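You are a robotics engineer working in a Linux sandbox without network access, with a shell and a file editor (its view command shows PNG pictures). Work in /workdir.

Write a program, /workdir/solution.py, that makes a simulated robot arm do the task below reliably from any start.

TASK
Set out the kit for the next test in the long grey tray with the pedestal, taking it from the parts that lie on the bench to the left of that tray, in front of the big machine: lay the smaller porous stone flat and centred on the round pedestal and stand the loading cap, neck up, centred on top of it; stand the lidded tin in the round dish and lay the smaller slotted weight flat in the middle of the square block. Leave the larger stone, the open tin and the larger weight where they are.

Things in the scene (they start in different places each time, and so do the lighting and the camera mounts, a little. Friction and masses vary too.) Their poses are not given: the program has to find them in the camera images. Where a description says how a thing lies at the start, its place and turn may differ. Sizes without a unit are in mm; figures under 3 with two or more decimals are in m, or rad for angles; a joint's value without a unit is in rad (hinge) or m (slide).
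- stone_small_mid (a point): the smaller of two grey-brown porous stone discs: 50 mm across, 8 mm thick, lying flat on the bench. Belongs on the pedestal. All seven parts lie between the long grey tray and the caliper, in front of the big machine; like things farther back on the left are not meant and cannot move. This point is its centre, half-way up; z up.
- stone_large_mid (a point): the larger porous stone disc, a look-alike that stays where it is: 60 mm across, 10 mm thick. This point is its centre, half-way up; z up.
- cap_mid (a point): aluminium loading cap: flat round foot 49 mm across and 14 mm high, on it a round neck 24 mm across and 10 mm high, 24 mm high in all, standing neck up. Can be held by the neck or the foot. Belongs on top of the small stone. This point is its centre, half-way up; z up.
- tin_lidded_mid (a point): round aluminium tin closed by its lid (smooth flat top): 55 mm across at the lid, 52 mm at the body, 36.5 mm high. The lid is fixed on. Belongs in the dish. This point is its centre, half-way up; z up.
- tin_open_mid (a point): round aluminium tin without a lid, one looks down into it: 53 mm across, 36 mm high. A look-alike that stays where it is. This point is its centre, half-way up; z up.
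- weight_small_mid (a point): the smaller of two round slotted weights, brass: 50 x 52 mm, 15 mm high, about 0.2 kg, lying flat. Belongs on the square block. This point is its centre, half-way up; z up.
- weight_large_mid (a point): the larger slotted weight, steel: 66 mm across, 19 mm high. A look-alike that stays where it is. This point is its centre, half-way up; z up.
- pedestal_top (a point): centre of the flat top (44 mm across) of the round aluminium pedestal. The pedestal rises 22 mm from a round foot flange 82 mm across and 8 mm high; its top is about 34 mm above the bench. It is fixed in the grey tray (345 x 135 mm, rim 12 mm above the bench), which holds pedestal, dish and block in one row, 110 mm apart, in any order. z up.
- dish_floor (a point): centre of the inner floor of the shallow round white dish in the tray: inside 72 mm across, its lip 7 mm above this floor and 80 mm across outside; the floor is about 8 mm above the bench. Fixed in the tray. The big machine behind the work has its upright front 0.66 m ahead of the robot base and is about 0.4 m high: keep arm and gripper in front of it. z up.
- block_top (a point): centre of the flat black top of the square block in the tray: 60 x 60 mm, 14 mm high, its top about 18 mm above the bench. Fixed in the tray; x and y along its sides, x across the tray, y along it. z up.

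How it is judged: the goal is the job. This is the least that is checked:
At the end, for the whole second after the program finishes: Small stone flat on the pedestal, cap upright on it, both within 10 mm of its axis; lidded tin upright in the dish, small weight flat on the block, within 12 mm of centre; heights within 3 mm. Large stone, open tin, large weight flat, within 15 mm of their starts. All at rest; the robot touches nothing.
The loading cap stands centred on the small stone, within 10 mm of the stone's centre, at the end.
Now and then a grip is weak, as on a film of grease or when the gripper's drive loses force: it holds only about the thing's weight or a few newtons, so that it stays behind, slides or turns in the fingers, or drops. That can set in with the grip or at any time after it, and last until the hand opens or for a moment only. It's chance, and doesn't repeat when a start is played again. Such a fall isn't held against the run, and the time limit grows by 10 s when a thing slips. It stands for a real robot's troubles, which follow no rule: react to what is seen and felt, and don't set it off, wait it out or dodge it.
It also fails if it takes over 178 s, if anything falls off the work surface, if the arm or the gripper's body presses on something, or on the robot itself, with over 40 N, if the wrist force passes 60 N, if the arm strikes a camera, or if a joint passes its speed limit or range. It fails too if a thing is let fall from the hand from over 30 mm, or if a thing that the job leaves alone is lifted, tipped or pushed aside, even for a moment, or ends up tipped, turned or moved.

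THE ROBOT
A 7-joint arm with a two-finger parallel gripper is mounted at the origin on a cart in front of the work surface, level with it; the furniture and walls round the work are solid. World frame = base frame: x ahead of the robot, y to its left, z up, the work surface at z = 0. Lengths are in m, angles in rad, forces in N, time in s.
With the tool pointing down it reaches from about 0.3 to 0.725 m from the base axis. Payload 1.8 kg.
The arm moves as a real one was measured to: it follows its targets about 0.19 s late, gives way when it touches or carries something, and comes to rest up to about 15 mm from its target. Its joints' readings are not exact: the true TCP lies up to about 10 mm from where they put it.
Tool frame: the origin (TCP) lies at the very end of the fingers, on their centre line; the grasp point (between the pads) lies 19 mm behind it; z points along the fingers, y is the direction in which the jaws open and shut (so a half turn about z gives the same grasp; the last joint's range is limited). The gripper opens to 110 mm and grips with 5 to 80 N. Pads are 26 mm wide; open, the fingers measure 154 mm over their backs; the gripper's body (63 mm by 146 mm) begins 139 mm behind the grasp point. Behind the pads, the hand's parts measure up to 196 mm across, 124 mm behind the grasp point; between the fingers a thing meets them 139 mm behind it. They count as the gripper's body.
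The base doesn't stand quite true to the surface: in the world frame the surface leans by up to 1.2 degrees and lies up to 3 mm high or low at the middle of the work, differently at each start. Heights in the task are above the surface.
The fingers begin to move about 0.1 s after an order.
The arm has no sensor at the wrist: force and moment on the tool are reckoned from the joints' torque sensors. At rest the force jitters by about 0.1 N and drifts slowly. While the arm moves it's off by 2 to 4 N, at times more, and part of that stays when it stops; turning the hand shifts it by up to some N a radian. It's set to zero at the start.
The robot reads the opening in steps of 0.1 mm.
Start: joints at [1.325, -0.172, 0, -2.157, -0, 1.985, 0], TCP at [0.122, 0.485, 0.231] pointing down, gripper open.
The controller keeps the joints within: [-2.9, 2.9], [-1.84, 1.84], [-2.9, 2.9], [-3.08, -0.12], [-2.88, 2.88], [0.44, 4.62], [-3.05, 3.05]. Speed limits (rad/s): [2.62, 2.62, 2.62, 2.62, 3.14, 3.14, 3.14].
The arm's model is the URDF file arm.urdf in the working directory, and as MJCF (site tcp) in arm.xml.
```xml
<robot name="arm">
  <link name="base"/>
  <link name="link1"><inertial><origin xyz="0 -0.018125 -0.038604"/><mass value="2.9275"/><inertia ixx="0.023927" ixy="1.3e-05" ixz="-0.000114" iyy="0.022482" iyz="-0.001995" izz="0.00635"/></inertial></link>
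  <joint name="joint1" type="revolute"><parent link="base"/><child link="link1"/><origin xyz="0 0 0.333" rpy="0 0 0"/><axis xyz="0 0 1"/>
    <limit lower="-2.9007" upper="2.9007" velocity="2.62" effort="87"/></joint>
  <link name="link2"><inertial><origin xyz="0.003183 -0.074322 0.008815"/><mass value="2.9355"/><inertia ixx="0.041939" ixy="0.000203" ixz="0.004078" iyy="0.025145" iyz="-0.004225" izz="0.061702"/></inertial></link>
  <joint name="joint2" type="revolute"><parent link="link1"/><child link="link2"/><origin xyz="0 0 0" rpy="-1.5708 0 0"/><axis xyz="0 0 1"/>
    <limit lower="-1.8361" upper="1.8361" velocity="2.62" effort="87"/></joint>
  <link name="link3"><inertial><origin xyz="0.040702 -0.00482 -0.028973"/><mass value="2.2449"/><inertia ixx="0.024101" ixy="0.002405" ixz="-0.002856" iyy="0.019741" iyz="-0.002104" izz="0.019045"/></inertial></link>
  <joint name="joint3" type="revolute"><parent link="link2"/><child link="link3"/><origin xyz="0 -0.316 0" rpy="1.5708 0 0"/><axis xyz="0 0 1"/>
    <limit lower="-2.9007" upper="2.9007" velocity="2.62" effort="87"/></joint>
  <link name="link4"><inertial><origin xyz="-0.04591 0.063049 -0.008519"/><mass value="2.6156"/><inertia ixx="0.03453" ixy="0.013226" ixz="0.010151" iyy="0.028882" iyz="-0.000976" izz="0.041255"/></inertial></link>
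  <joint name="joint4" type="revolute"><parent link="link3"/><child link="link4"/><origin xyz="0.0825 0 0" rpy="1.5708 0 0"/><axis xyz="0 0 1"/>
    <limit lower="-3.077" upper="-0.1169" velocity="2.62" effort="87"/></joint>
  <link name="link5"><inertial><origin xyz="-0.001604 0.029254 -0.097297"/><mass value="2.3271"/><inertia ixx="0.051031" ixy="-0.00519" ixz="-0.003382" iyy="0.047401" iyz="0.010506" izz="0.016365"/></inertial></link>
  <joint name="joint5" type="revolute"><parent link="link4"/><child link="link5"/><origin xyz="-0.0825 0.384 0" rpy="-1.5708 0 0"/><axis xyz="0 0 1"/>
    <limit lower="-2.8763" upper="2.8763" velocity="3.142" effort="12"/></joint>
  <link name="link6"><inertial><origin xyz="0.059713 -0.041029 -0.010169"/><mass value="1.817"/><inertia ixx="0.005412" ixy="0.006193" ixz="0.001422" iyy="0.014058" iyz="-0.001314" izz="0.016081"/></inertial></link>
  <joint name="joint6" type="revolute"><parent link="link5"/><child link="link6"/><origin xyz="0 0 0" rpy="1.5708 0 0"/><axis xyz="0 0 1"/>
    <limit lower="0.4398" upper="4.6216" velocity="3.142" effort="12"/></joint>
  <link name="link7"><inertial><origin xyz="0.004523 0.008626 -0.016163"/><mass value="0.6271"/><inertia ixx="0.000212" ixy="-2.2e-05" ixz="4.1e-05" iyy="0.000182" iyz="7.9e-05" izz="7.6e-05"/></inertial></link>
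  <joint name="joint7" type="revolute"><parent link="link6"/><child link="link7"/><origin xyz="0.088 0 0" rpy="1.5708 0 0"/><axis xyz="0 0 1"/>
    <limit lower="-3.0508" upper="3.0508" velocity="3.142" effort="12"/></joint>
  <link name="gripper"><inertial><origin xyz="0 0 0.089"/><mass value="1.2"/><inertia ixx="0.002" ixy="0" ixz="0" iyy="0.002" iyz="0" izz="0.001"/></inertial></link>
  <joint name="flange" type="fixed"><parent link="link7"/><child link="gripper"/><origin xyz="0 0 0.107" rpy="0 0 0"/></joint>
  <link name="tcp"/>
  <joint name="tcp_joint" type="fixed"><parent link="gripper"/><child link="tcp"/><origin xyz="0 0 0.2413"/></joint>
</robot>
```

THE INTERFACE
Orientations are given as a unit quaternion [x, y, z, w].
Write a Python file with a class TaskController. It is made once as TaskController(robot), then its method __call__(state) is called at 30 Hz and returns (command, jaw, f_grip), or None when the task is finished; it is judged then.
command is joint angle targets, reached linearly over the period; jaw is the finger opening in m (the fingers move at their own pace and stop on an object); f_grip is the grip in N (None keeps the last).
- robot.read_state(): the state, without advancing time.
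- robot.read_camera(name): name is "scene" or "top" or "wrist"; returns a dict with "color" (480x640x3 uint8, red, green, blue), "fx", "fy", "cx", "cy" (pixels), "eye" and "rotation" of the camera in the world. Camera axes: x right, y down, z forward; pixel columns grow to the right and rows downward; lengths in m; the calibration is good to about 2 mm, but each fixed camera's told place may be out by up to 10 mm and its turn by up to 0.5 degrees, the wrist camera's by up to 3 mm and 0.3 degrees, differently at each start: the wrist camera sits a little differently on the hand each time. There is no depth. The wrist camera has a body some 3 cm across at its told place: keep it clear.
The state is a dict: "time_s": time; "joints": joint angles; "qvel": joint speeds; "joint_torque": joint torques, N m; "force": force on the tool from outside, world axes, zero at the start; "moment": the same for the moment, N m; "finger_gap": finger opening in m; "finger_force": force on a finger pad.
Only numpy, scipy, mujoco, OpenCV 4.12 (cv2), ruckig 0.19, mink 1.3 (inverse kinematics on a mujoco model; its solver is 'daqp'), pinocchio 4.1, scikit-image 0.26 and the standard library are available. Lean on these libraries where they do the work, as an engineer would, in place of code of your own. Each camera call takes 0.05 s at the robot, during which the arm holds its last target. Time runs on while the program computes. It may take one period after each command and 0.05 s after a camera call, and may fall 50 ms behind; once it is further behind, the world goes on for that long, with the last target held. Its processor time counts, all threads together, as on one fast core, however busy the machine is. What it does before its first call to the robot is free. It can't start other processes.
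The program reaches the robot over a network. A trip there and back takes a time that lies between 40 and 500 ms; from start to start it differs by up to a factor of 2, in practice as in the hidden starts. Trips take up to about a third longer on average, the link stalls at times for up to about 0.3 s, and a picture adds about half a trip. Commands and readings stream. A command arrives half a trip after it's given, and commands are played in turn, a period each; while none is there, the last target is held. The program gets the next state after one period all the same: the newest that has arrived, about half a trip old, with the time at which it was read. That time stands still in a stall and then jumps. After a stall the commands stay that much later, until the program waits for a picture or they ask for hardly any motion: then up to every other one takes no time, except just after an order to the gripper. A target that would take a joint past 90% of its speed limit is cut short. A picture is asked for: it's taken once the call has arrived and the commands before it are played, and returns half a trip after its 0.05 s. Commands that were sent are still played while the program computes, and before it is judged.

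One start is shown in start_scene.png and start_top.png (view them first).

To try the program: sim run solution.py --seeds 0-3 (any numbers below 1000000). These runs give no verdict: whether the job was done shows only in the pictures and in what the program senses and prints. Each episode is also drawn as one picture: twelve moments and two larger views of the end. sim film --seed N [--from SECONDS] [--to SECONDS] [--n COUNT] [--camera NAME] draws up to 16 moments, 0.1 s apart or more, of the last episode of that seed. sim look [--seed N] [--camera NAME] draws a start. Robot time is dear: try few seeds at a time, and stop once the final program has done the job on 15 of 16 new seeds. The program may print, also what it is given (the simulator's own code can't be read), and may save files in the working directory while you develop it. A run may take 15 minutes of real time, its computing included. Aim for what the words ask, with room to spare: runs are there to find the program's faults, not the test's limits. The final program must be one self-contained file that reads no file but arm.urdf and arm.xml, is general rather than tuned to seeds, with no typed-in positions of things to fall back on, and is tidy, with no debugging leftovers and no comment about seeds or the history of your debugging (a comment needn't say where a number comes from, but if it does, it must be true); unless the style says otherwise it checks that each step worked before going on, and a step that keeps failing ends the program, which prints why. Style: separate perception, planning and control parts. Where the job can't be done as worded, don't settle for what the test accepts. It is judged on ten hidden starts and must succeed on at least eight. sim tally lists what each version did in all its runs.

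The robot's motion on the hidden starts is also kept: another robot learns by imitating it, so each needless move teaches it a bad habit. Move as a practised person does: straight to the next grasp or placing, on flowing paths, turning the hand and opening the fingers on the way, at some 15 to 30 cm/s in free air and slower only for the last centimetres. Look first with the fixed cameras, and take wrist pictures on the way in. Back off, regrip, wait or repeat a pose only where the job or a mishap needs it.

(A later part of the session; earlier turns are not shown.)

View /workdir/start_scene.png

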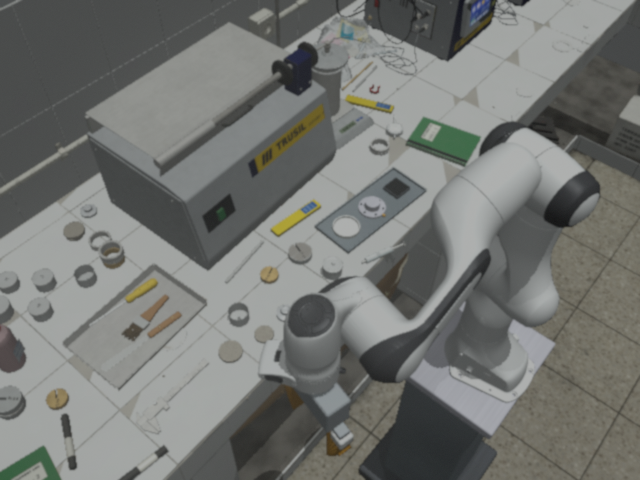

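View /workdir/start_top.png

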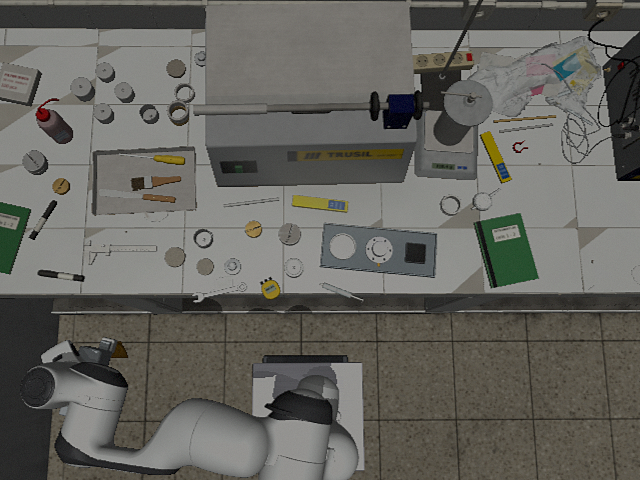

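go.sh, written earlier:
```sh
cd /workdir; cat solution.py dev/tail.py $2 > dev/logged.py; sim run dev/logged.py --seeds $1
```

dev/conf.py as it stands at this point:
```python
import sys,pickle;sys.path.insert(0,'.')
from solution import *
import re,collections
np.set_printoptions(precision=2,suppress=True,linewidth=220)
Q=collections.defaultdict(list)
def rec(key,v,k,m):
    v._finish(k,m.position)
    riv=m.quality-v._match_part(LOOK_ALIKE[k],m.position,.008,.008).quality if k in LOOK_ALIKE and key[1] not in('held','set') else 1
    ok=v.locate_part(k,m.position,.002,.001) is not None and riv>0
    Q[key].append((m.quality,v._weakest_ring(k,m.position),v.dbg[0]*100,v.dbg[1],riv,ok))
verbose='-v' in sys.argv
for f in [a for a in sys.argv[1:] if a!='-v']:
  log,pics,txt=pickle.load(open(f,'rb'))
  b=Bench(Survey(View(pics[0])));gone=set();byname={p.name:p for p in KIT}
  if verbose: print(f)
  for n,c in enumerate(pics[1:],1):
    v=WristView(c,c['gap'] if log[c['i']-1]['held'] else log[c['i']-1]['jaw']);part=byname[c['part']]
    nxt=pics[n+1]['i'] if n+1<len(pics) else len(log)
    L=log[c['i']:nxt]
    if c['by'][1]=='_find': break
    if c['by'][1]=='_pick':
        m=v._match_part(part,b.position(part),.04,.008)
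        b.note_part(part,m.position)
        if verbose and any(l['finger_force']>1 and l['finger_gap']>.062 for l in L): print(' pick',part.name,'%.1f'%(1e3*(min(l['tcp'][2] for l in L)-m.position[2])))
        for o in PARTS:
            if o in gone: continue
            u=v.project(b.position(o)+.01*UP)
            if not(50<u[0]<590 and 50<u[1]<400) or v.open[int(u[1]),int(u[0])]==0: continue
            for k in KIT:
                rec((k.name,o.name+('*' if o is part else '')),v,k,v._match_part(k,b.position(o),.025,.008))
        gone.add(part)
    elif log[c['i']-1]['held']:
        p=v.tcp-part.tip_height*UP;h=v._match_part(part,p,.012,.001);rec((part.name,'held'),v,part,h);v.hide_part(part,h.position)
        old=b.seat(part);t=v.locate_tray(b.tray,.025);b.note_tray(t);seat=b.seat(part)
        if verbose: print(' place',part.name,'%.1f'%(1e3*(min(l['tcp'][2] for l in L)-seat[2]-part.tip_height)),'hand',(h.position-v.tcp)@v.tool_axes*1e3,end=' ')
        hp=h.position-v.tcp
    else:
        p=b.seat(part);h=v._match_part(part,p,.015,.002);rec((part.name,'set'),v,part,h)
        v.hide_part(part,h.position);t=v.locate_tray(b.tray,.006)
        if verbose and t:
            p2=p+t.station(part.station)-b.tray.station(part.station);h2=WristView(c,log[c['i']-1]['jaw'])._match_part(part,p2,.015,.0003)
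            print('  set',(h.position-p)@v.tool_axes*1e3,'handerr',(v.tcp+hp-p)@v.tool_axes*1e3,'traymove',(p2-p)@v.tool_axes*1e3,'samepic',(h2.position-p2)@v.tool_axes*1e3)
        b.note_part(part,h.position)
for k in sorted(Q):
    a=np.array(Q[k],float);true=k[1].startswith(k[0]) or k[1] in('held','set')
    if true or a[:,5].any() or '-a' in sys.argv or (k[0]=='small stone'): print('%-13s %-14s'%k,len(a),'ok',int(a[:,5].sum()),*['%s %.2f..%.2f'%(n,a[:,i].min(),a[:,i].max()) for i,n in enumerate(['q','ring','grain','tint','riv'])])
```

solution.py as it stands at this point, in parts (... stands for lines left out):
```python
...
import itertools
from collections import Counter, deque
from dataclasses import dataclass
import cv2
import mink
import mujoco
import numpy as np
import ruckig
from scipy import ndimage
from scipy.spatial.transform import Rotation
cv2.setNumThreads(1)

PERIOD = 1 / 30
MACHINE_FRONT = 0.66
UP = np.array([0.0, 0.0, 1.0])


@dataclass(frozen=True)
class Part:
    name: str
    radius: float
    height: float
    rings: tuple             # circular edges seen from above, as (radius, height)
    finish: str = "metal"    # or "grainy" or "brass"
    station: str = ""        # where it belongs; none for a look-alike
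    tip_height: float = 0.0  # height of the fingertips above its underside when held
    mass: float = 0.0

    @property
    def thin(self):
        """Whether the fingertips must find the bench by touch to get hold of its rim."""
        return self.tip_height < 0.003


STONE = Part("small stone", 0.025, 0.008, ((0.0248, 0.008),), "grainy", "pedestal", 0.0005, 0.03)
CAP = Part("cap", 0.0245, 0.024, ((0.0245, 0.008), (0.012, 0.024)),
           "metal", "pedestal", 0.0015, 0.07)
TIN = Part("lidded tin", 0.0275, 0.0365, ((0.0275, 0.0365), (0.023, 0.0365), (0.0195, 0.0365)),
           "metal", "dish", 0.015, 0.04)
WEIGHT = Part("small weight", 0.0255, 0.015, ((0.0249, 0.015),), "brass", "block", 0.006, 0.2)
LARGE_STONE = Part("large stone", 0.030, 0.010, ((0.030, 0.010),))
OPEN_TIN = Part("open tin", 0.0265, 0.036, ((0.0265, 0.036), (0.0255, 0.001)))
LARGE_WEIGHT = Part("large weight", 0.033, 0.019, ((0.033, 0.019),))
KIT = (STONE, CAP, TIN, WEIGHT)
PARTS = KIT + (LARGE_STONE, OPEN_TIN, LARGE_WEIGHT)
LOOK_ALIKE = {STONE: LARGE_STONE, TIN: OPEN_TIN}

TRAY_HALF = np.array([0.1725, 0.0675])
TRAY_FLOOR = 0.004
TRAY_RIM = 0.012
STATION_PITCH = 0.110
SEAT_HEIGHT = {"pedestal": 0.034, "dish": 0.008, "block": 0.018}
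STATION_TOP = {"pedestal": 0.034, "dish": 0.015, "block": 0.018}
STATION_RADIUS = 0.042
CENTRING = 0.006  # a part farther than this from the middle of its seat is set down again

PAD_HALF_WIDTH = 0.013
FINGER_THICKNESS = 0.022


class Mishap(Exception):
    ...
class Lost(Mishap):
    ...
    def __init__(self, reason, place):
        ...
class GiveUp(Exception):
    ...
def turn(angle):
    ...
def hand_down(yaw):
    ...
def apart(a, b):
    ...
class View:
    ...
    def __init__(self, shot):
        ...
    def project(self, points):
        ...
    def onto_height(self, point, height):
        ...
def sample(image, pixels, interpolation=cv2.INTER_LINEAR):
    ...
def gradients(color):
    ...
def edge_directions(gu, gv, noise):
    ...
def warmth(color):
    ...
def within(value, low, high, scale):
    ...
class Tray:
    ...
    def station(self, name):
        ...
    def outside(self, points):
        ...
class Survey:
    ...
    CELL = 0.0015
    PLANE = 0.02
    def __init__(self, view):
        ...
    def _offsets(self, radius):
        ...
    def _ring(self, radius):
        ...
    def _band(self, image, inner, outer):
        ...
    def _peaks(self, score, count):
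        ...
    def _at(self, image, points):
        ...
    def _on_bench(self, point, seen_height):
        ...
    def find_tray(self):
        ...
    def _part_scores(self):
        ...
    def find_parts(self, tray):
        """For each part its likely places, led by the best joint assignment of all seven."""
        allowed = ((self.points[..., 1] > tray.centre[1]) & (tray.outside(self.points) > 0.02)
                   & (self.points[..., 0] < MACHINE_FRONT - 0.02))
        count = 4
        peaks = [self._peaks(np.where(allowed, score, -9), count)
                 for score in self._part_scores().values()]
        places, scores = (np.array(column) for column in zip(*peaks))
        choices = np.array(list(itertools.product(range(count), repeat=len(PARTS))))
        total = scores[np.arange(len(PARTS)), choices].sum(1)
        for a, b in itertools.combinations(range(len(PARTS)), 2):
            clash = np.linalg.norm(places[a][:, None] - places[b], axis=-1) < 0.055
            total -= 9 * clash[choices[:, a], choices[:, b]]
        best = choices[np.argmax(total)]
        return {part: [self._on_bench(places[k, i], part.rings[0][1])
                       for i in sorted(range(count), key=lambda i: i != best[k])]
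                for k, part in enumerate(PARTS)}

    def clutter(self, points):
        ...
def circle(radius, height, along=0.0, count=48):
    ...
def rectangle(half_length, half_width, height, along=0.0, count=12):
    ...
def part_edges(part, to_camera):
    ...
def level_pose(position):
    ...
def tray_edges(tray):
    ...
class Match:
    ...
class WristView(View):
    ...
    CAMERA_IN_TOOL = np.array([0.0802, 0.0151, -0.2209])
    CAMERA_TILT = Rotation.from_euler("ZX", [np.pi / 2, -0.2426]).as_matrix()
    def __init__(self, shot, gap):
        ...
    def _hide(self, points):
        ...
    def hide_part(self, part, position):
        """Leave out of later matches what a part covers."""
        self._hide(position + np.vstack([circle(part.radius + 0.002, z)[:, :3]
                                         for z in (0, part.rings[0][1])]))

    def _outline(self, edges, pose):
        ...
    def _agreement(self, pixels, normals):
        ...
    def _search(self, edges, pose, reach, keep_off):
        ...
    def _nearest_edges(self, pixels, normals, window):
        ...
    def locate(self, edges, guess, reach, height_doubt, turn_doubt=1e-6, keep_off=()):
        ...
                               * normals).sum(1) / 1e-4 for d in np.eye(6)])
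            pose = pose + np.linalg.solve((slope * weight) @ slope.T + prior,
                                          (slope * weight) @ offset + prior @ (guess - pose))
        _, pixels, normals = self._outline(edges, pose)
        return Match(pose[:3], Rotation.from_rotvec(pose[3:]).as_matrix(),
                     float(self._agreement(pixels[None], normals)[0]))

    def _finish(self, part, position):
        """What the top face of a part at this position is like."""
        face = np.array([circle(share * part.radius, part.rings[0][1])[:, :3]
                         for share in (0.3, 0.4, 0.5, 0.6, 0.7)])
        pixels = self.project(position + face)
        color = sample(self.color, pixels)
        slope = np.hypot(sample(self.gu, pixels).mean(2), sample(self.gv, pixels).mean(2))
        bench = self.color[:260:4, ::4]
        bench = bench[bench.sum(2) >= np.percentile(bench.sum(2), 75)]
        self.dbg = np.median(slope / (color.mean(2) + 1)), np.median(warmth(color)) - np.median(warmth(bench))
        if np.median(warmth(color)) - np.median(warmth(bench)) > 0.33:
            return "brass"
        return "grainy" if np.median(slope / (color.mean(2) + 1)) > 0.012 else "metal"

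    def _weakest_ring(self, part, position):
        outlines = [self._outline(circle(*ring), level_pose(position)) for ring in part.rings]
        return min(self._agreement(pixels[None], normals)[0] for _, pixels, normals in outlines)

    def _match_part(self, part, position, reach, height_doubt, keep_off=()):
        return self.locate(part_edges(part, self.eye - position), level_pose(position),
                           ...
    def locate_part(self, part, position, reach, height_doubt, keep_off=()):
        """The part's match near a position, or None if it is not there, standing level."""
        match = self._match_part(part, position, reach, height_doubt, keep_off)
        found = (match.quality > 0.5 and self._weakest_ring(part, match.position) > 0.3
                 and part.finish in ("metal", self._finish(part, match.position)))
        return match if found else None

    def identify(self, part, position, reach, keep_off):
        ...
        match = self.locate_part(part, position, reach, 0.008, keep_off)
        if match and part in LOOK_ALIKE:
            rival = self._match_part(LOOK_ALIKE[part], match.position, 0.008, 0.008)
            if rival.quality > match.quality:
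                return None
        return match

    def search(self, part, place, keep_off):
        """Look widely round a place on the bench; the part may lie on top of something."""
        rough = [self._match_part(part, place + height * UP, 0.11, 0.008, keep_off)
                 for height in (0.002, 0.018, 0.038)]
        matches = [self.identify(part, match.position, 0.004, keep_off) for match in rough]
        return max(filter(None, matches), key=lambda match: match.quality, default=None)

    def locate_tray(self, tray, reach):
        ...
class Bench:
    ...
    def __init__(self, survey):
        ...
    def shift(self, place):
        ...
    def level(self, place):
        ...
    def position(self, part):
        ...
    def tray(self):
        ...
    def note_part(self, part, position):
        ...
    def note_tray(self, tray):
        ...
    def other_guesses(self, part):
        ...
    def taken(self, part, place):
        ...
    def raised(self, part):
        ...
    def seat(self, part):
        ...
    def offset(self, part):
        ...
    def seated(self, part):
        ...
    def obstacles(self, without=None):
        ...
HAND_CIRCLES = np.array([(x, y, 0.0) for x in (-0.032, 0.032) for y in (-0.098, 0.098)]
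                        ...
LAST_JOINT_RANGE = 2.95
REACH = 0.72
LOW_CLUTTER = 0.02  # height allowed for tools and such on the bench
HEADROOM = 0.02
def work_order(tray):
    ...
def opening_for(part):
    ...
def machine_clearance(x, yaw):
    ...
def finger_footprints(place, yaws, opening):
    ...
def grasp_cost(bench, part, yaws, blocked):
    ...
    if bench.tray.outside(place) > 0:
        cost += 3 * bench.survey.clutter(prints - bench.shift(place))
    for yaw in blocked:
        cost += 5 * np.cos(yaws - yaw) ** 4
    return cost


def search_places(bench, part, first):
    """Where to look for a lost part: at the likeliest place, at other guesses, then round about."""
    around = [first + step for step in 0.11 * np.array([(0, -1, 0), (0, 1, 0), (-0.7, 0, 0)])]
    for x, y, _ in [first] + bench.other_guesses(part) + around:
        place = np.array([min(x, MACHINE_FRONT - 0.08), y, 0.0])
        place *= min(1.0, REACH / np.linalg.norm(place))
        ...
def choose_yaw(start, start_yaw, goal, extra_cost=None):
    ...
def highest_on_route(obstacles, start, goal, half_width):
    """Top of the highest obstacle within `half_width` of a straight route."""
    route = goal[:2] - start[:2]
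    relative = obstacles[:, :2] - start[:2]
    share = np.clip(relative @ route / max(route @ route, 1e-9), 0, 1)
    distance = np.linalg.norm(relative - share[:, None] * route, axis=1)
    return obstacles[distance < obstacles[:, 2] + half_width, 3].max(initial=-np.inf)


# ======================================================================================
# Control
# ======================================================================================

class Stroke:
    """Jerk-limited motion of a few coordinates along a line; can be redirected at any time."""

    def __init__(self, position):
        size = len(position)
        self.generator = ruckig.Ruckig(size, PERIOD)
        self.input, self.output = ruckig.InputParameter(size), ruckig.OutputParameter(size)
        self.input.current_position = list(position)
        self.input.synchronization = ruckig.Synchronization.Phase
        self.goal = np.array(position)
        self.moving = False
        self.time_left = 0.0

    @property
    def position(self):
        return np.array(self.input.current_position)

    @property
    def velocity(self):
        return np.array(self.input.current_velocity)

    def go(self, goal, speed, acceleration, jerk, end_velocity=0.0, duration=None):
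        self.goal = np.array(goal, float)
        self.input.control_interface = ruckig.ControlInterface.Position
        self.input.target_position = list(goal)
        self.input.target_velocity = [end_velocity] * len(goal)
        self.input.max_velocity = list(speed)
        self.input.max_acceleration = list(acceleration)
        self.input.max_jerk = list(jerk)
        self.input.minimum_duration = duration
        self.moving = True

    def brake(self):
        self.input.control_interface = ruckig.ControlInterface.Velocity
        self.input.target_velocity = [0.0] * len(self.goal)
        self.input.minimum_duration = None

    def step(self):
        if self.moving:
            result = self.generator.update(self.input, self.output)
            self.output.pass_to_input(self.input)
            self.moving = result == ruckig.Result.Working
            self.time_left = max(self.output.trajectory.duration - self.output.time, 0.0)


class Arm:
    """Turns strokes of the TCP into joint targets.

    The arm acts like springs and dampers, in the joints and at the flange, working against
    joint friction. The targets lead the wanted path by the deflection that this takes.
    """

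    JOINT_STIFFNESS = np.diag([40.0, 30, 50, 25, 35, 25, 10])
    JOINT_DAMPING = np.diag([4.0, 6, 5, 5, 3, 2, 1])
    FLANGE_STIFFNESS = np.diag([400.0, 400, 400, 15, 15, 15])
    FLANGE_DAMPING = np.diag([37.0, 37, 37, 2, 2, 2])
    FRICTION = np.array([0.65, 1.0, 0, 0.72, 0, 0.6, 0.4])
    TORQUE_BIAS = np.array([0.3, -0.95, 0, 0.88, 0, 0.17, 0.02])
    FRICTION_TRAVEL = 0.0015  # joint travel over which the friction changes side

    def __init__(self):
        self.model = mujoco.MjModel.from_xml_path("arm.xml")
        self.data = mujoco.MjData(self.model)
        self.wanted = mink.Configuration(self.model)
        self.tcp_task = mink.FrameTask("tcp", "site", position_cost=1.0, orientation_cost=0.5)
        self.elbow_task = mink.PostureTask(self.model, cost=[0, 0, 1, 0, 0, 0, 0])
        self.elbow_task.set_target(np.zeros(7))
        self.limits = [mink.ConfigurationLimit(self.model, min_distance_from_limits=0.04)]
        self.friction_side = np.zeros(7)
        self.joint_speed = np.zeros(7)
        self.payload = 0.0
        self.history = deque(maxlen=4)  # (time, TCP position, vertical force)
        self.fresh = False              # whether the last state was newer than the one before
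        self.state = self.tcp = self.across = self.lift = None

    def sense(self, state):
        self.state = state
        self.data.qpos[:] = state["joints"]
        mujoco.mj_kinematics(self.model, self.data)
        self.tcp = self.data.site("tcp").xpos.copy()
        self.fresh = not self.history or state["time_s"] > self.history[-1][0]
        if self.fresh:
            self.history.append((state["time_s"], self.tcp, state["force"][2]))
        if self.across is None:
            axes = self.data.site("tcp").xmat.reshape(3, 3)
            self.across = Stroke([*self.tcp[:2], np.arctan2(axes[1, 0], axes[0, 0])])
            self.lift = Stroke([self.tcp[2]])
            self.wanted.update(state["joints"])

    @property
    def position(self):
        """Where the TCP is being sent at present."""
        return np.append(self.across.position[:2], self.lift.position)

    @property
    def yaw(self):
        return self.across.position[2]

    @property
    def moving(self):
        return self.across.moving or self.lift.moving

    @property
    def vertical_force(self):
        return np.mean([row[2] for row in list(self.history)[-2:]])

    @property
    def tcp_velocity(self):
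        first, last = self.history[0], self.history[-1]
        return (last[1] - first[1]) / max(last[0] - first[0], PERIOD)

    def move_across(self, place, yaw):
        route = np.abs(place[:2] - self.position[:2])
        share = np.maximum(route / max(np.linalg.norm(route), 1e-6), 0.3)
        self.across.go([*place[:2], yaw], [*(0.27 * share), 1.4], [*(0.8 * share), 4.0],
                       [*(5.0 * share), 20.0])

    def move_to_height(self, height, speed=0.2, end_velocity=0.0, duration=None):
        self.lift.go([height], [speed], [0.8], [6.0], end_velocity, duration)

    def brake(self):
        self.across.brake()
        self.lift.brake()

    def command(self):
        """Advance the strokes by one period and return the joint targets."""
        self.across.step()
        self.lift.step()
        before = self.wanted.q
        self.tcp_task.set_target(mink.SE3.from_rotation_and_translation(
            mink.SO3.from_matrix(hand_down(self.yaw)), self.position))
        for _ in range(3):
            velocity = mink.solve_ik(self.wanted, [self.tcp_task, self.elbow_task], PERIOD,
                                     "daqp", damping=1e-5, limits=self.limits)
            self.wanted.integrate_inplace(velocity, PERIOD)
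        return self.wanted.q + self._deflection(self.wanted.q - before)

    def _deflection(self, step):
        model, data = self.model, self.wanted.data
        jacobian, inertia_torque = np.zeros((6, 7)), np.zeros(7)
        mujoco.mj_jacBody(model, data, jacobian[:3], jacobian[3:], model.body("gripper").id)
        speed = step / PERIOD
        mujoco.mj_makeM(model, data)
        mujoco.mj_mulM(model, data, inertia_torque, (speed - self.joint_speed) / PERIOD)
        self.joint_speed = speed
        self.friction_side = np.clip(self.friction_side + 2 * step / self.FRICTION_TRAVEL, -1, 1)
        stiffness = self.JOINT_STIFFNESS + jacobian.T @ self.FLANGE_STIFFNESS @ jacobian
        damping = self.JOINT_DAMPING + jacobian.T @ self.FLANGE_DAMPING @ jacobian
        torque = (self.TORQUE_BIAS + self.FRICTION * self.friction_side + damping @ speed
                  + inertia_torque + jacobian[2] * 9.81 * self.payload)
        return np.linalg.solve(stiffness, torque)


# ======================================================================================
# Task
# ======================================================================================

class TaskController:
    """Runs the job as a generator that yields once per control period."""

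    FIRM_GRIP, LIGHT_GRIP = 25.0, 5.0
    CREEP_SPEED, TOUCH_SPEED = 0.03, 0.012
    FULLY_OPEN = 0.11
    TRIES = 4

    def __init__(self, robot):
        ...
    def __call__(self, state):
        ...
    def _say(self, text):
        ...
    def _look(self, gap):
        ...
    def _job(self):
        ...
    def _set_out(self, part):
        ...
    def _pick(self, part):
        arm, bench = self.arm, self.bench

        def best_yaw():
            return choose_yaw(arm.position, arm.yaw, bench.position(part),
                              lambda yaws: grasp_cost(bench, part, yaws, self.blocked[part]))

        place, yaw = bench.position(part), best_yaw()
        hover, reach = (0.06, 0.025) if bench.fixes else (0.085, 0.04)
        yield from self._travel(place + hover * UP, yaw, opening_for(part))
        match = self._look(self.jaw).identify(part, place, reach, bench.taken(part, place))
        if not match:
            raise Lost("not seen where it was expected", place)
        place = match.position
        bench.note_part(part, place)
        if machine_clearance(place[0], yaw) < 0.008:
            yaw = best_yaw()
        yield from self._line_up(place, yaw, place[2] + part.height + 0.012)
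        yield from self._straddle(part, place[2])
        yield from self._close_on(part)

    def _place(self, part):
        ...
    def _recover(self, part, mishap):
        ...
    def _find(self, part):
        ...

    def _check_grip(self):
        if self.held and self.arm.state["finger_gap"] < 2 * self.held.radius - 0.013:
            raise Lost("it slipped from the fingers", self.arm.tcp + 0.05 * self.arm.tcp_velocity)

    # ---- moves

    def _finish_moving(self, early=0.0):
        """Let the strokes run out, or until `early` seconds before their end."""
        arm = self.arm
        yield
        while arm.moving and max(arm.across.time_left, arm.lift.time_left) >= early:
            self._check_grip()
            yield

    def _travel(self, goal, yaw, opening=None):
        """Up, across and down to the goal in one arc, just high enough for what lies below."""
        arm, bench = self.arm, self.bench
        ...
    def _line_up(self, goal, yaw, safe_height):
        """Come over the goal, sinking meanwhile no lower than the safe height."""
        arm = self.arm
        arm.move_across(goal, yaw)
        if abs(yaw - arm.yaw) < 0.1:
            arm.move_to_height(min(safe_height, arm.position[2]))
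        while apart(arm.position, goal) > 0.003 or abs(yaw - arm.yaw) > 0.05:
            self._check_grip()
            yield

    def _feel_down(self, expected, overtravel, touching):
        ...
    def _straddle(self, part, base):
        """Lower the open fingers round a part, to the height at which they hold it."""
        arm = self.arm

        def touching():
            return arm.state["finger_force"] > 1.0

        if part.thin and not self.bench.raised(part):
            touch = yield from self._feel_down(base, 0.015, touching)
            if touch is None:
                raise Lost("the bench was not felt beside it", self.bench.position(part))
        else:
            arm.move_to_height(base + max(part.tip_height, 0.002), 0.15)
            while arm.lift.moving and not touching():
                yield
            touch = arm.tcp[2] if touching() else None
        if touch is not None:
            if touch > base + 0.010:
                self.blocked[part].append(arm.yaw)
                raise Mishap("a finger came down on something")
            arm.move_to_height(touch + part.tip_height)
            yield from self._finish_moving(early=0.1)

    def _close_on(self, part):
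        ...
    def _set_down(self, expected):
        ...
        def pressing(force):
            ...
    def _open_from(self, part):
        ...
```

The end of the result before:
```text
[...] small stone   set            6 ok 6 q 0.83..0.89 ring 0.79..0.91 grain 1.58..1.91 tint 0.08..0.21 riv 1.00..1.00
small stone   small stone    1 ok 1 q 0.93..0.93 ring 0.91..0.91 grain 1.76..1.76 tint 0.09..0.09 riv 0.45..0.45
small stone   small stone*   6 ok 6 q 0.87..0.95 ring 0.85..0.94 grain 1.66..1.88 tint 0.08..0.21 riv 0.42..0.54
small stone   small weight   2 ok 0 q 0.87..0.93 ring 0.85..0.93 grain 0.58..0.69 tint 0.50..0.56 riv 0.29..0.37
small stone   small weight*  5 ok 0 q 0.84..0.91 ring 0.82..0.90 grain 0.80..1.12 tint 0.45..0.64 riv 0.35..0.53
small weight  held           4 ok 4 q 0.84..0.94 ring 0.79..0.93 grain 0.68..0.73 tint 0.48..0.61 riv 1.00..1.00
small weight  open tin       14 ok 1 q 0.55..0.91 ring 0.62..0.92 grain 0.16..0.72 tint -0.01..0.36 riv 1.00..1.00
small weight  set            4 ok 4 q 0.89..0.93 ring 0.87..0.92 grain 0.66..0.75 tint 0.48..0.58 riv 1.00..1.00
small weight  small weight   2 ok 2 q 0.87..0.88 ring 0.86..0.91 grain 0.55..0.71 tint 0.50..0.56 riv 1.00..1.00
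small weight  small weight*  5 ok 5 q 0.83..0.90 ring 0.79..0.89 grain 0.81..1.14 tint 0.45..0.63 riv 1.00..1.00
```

```bash
cd /workdir; sed -i "s/ok=v.locate_part(k,m.position,.002,.001) is not None and riv>0/ok=v.locate_part(k,m.position,.002,.001) is not None/; s/(k\[0\]=='small stone')/(k[0]=='lidded tin')/" dev/conf.py; python dev/conf.py data/r_2148*.pkl data/r_2144*.pkl | grep '^lidded'
cat > dev/err.py <<'E'
import sys,pickle,numpy as np
np.set_printoptions(precision=1,suppress=True,linewidth=220)
for f in sys.argv[1:]:
    log,pics,txt=pickle.load(open(f,'rb'))
    for i in range(20,len(log)):
        a,b=log[i-1],log[i]
        if b['held'] and not a['held']: print('grip ',b['held'][-6:],(b['tcp']-b['ref'])*1e3,(b['joints']-b['qr'])*1e3,'rise %.1f'%(1e3*(a['tcp'][2]-min(l['tcp'][2] for l in log[i-40:i]))))
        if a['held'] and not b['held']: print('place',a['held'][-6:],(b['tcp']-b['ref'])*1e3,(b['joints']-b['qr'])*1e3)
E
python dev/err.py data/r_214878209.pkl data/r_214892059.pkl data/r_214880414.pkl
```

```text
lidded tin    cap            7 ok 0 q 0.25..0.47 ring -0.03..0.43 grain 0.57..1.87 tint -0.03..0.08 riv -0.31..0.20
lidded tin    cap*           6 ok 0 q 0.28..0.40 ring -0.08..0.29 grain 0.55..1.38 tint -0.03..0.08 riv -0.16..0.09
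lidded tin    held           5 ok 5 q 0.68..0.84 ring 0.44..0.75 grain 0.24..0.30 tint -0.01..0.00 riv 1.00..1.00
lidded tin    large stone    7 ok 0 q 0.27..0.35 ring -0.09..0.29 grain 1.88..2.17 tint 0.09..0.22 riv -0.31..-0.04
lidded tin    large weight   10 ok 0 q 0.21..0.34 ring 0.09..0.31 grain 0.60..1.02 tint 0.03..0.15 riv -0.25..0.07
lidded tin    lidded tin     2 ok 2 q 0.67..0.69 ring 0.54..0.58 grain 0.29..0.32 tint 0.00..0.10 riv -0.01..0.01
lidded tin    lidded tin*    6 ok 6 q 0.58..0.86 ring 0.46..0.83 grain 0.20..0.34 tint -0.01..0.05 riv 0.00..0.12
lidded tin    open tin       14 ok 5 q 0.31..0.68 ring -0.01..0.63 grain 0.22..1.28 tint -0.01..0.10 riv -0.52..0.05
lidded tin    set            5 ok 5 q 0.66..0.80 ring 0.49..0.67 grain 0.22..0.27 tint -0.01..0.00 riv 1.00..1.00
lidded tin    small stone    1 ok 0 q 0.33..0.33 ring -0.00..-0.00 grain 1.83..1.83 tint 0.09..0.09 riv 0.06..0.06
lidded tin    small stone*   6 ok 0 q 0.29..0.42 ring -0.01..0.07 grain 1.58..2.19 tint 0.08..0.21 riv -0.23..0.10
lidded tin    small weight   2 ok 0 q 0.40..0.44 ring 0.15..0.32 grain 0.68..0.70 tint 0.50..0.56 riv -0.10..0.04
lidded tin    small weight*  5 ok 0 q 0.27..0.41 ring -0.08..0.41 grain 0.78..1.09 tint 0.45..0.64 riv -0.27..-0.10
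grip   stone [ 1.4 -1.3  1.2] [ 1.3 -2.5 -3.8 -0.5  0.  -1.7  0.4] rise 1.8
place  stone [-0.1 -1.7 -0.5] [ 3.   2.2 -4.9  1.4  0.   2.3 -1.1]
grip  cap [-0.  -0.6  1.6] [ 0.7 -2.5 -1.6  1.6 -0.  -5.2 -2.1] rise 3.3
place cap [-0.4 -0.3 -0.5] [ 3.5  1.6 -3.9  1.4 -0.  -1.1 -0.1]
grip  ed tin [ 0.6 -0.4 -0.8] [ 1.2  3.8 -1.8  2.7 -0.   0.2 -0.3] rise 0.3
place ed tin [ 0.7 -0.8 -0.5] [ 3.   2.6 -3.3  1.8 -0.   2.3  1. ]
grip  weight [ 0.6 -0.2  0. ] [ 0.8  1.1 -1.4  1.6 -0.  -0.6  0. ] rise 0.1
place weight [-0.  -0.8 -0.6] [ 3.6  2.6 -4.8  2.1 -0.  -0.8  0.5]
grip  ed tin [ 1.7 -1.6 -0.4] [ 2.5  2.2 -6.   1.7  0.   1.5 -2. ] rise 0.2
place ed tin [-0.5 -1.5 -0.6] [ 3.6  1.9 -5.3  1.2  0.   1.5 -0.9]
grip   stone [ 0.8 -0.6  2. ] [ 0.4 -3.1 -1.7  1.   0.  -3.6  0.5] rise 2.5
place  stone [ 0.9 -1.2 -0.5] [ 4.2  2.4 -4.5  1.6  0.   3.5 -0. ]
grip  cap [-0.5 -0.9  0.9] [ 0.5 -2.  -1.2 -0.4 -0.2 -3.6  0.3] rise 2.7
place cap [-1.2 -0.4 -0.6] [ 2.7  1.6 -3.8  1.5 -0.2 -3.5  0.4]
grip  weight [ 0.6 -0.6  0.6] [ 1.1 -0.1 -1.9  2.  -0.2 -2.   0.1] rise 1.1
place weight [  8.4  32.9 -27.4] [59.5 73.2 -1.9 22.7 -0.2 54.1 47.9]
grip  weight [ 0.8 -0.8  0.4] [ 0.   0.6 -1.3  2.1 -0.2 -1.  -3.3] rise 0.9
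place weight [-0.5 -0.5 -0.5] [ 2.8  1.9 -3.4  2.  -0.2 -2.5  0.6]
grip  weight [ 1.7 -1.1  0.4] [ 3.6  0.2 -6.4  0.8 -0.3  1.9 -1.7] rise 0.0
place weight [-1.  -1.1 -0.6] [ 3.5  1.7 -5.2  1.4 -0.3 -1.  -1.3]
grip   stone [ 1.1 -0.4  3. ] [ 0.9 -6.6 -1.8  1.5 -0.3 -5.9 -0.3] rise 4.3
place  stone [ 1.  -1.2 -0.6] [ 3.3  2.5 -3.8  0.9 -0.3  4.9 -0.1]
```

```bash
cd /workdir; python - <<'E'
s=open('solution.py').read()
def rep(a,b,n=1):
    global s
    assert s.count(a)>=1,a
    s=s.replace(a,b)
def block(start,end,new):
    global s
    a=s.index(start);b=s.index(end,a) if end else len(s);s=s[:a]+new+s[b:]
block('@dataclass(frozen=True)','TRAY_HALF','''@dataclass(frozen=True)
class Part:
    name: str
    radius: float
    height: float
    rings: tuple = ()        # circular edges seen from above, as (radius, height)
    least_fit: float = 0.0   # how well each of them must show in a wrist picture
    finish: str = ""         # what marks out its top face: "grainy", "brass" or "even"
    station: str = ""        # where it belongs
    tip_height: float = 0.0  # height of the fingertips above its underside when held
    mass: float = 0.0

    @property
    def face_height(self):
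        return self.rings[0][1] if self.rings else self.height

    @property
    def thin(self):
        """Whether the fingertips must find the bench by touch to get hold of its rim."""
        return self.tip_height < 0.005


STONE = Part("small stone", 0.025, 0.008, rings=((0.0248, 0.008),), least_fit=0.6,
             finish="grainy", station="pedestal", tip_height=0.002, mass=0.03)
CAP = Part("cap", 0.0245, 0.024, rings=((0.0245, 0.008), (0.012, 0.024)), least_fit=0.36,
           station="pedestal", tip_height=0.003, mass=0.07)
TIN = Part("lidded tin", 0.0275, 0.0365, rings=tuple((r, 0.0365) for r in (0.0275, 0.023, 0.0195)),
           least_fit=0.25, finish="even", station="dish", tip_height=0.015, mass=0.04)
WEIGHT = Part("small weight", 0.0255, 0.015, rings=((0.0249, 0.015),), least_fit=0.55,
              finish="brass", station="block", tip_height=0.006, mass=0.2)
LARGE_STONE = Part("large stone", 0.030, 0.010)
OPEN_TIN = Part("open tin", 0.0265, 0.036)
LARGE_WEIGHT = Part("large weight", 0.033, 0.019)
KIT = (STONE, CAP, TIN, WEIGHT)
PARTS = KIT + (LARGE_STONE, OPEN_TIN, LARGE_WEIGHT)

''')
rep('part.rings[0][1]','part.face_height')
block('    def _finish','    def _weakest','''    def _has_finish(self, part, position):
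        """Whether the top face of whatever lies at a position looks like the part's."""
        face = np.array([circle(share * part.radius, part.face_height)[:, :3]
                         for share in np.linspace(0.35, 0.9, 12)])
        pixels = self.project(position + face)
        color = sample(self.color, pixels)
        light = color.mean(2) + 1
        bench = self.color[:260:4, ::4]
        bench = bench[bench.sum(2) >= np.percentile(bench.sum(2), 75)]
        brass = np.median(warmth(color)) - np.median(warmth(bench)) > 0.32
        grain = np.hypot(sample(self.gu, pixels).mean(2), sample(self.gv, pixels).mean(2)) / light
        spread = np.log(light.max(0) / light.min(0))  # from the middle to the rim
        self.dbg = np.median(grain[:8]), np.median(warmth(color)) - np.median(warmth(bench)), np.median(spread)
        return {"": True, "brass": brass, "even": np.median(spread) < 0.2,
                "grainy": np.median(grain[:8]) > 0.012 and not brass}[part.finish]

''')
block('        found = (match.quality > 0.5','    def search','''        found = (match.quality > 0.45 and self._weakest_ring(part, match.position) > part.least_fit
                 and self._has_finish(part, match.position))
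        return match if found else None

''')
rep('self.identify(part, match.position, 0.004, keep_off)','self.locate_part(part, match.position, 0.004, 0.008, keep_off)')
rep('.identify(part, place, reach, ','.locate_part(part, place, reach, 0.008, ')
rep('arm.move_to_height(touch + part.tip_height)\n','arm.move_to_height(touch + part.tip_height - self.REBOUND)\n')
rep('    FULLY_OPEN = 0.11\n','    REBOUND = 0.002  # the arm rises this much too far on leaving the bench\n    FULLY_OPEN = 0.11\n')
rep('base + max(part.tip_height, 0.002)','base + part.tip_height')
open('solution.py','w').write(s)
c=open('dev/conf.py').read()
c=c.replace('v._finish(k','v._has_finish(k').replace("riv=m.quality-v._match_part(LOOK_ALIKE[k],m.position,.008,.008).quality if k in LOOK_ALIKE and key[1] not in('held','set') else 1","riv=v.dbg[2]").replace("'riv'","'spread'").replace("(k[0]=='lidded tin')","k==('lidded tin','open tin')")
open('dev/conf.py','w').write(c)
E
python dev/conf.py data/r_2148*.pkl data/r_2144*.pkl
```

```text
cap           cap            7 ok 7 q 0.73..0.85 ring 0.67..0.81 grain 1.31..3.16 tint -0.03..0.08 spread 0.25..0.83
cap           cap*           6 ok 6 q 0.67..0.83 ring 0.60..0.80 grain 0.81..2.43 tint -0.03..0.08 spread 0.13..0.72
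cap           held           4 ok 4 q 0.70..0.84 ring 0.51..0.79 grain 0.65..2.60 tint -0.03..-0.02 spread 0.14..0.83
cap           lidded tin     2 ok 1 q 0.44..0.45 ring 0.25..0.26 grain 0.30..0.51 tint 0.00..0.10 spread 0.06..0.27
cap           open tin       14 ok 1 q 0.40..0.56 ring -0.14..0.44 grain 0.15..0.68 tint -0.01..0.10 spread 0.03..0.69
cap           set            4 ok 4 q 0.68..0.89 ring 0.48..0.85 grain 0.62..2.15 tint -0.04..-0.02 spread 0.13..0.70
lidded tin    held           5 ok 5 q 0.68..0.84 ring 0.44..0.75 grain 0.23..0.29 tint -0.01..0.00 spread 0.06..0.14
lidded tin    lidded tin     2 ok 1 q 0.67..0.69 ring 0.54..0.58 grain 0.28..0.31 tint 0.00..0.10 spread 0.14..0.25
lidded tin    lidded tin*    6 ok 6 q 0.58..0.86 ring 0.46..0.83 grain 0.20..0.33 tint -0.01..0.05 spread 0.05..0.15
lidded tin    open tin       14 ok 0 q 0.31..0.68 ring -0.01..0.63 grain 0.21..1.28 tint -0.01..0.10 spread 0.17..1.08
lidded tin    set            5 ok 5 q 0.66..0.80 ring 0.49..0.67 grain 0.20..0.26 tint -0.01..0.00 spread 0.05..0.13
small stone   cap            7 ok 7 q 0.78..0.91 ring 0.73..0.89 grain 1.43..3.32 tint -0.03..0.08 spread 0.26..0.85
small stone   cap*           6 ok 5 q 0.74..0.86 ring 0.72..0.83 grain 0.79..2.75 tint -0.03..0.08 spread 0.13..0.72
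small stone   held           6 ok 6 q 0.88..0.92 ring 0.85..0.92 grain 1.65..2.05 tint 0.08..0.21 spread 0.12..0.55
small stone   set            6 ok 6 q 0.83..0.89 ring 0.79..0.91 grain 1.59..1.91 tint 0.08..0.21 spread 0.12..0.18
small stone   small stone    1 ok 1 q 0.93..0.93 ring 0.91..0.91 grain 1.75..1.75 tint 0.09..0.09 spread 0.12..0.12
small stone   small stone*   6 ok 6 q 0.87..0.95 ring 0.85..0.94 grain 1.64..1.88 tint 0.08..0.21 spread 0.12..0.14
small weight  held           4 ok 4 q 0.84..0.94 ring 0.79..0.93 grain 0.63..0.74 tint 0.49..0.62 spread 0.09..0.45
small weight  open tin       14 ok 1 q 0.55..0.91 ring 0.62..0.92 grain 0.15..0.69 tint -0.01..0.37 spread 0.09..0.88
small weight  set            4 ok 4 q 0.89..0.93 ring 0.87..0.92 grain 0.63..0.73 tint 0.48..0.60 spread 0.07..0.26
small weight  small weight   2 ok 2 q 0.87..0.88 ring 0.86..0.91 grain 0.54..0.69 tint 0.51..0.56 spread 0.05..0.09
small weight  small weight*  5 ok 5 q 0.83..0.90 ring 0.79..0.89 grain 0.84..1.14 tint 0.45..0.63 spread 0.08..0.27
```

```bash
cd /workdir; python - <<'E'
s=open('solution.py').read()
s=s.replace("np.median(spread)","np.percentile(spread, 30)")
s=s.replace('''        if self.held and self.arm.state["finger_gap"] < 2 * self.held.radius - 0.013:
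            raise Lost("it slipped from the fingers", self.arm.tcp + 0.05 * self.arm.tcp_velocity)
''','''        arm = self.arm
        if not self.held:
            return
        if arm.state["finger_gap"] < 2 * self.held.radius - 0.013:
            raise Lost("it slipped from the fingers", arm.tcp + 0.05 * arm.tcp_velocity)
        if self.grip == self.FIRM_GRIP and arm.state["finger_force"] < self.grip / 2:
            self._say(f"{self.held.name}: the grip has gone weak, tightening it")
            self.grip = self.TIGHT_GRIP
''').replace("FIRM_GRIP, LIGHT_GRIP = 25.0, 5.0","LIGHT_GRIP, FIRM_GRIP, TIGHT_GRIP = 5.0, 25.0, 50.0")
open('solution.py','w').write(s)
E
python dev/conf.py data/r_2148*.pkl data/r_2144*.pkl | grep ^lid; bash dev/go.sh 4-7
```

```text
lidded tin    held           5 ok 5 q 0.68..0.84 ring 0.44..0.75 grain 0.23..0.29 tint -0.01..0.00 spread 0.04..0.10
lidded tin    lidded tin     2 ok 2 q 0.67..0.69 ring 0.54..0.58 grain 0.28..0.31 tint 0.00..0.10 spread 0.07..0.17
lidded tin    lidded tin*    6 ok 6 q 0.58..0.86 ring 0.46..0.83 grain 0.20..0.33 tint -0.01..0.05 spread 0.04..0.09
lidded tin    open tin       14 ok 0 q 0.31..0.68 ring -0.01..0.63 grain 0.21..1.28 tint -0.01..0.10 spread 0.14..1.02
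lidded tin    set            5 ok 5 q 0.66..0.80 ring 0.49..0.67 grain 0.20..0.26 tint -0.01..0.00 spread 0.03..0.10
seed 4: ran (36.06 s, 0.26 s of it while the program computed)
  peaks (forces smoothed over 0.04 s; joint_speed as a share of its limit): {'wrist_N': 8.86, 'joint_speed': 0.33}
  printed:
      8.8 s  lidded tin set down 1.1 mm off centre
     17.0 s  small weight set down 0.2 mm off centre
     24.4 s  small stone set down 1.3 mm off centre
     33.4 s  cap set down 1.5 mm off centre
     33.4 s  the kit is set out
    data/r_215141974.pkl
seed 5: ran (36.74 s, 0.27 s of it while the program computed)
  peaks (forces smoothed over 0.04 s; joint_speed as a share of its limit): {'wrist_N': 8.64, 'joint_speed': 0.26}
  printed:
      9.2 s  small weight set down 1.3 mm off centre
     17.6 s  small stone set down 1.3 mm off centre
     27.1 s  cap set down 2.2 mm off centre
     34.1 s  lidded tin set down 0.5 mm off centre
     34.1 s  the kit is set out
    data/r_215140720.pkl
seed 6: ran (42.38 s, 0.28 s of it while the program computed)
  peaks (forces smoothed over 0.04 s; joint_speed as a share of its limit): {'wrist_N': 6.13, 'joint_speed': 0.26}
  printed:
      9.3 s  lidded tin set down 1.3 mm off centre
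     20.6 s  small stone set down 0.2 mm off centre
     29.9 s  cap set down 2.1 mm off centre
     39.8 s  small weight set down 1.7 mm off centre
     39.8 s  the kit is set out
    data/r_215152705.pkl
seed 7: ran (41.68 s, 0.95 s of it while the program computed)
  peaks (forces smoothed over 0.04 s; joint_speed as a share of its limit): {'wrist_N': 5.96, 'joint_speed': 0.29}
  printed:
     10.4 s  small stone set down 0.8 mm off centre
     18.9 s  cap set down 5.0 mm off centre
     22.8 s  lidded tin: the grip has gone weak, tightening it
     23.1 s  lidded tin: it slipped from the fingers
     24.8 s  lidded tin found 4 mm from there
     31.2 s  lidded tin set down 0.4 mm off centre
     39.1 s  small weight set down 0.3 mm off centre
     39.1 s  the kit is set out
    data/r_215160706.pkl
seed 4 drawn, picture: /workdir/pics/film_17_4.png
seed 5 drawn, picture: /workdir/pics/film_17_5.png
seed 6 drawn, picture: /workdir/pics/film_17_6.png
seed 7 drawn, picture: /workdir/pics/film_17_7.png
4 run
```

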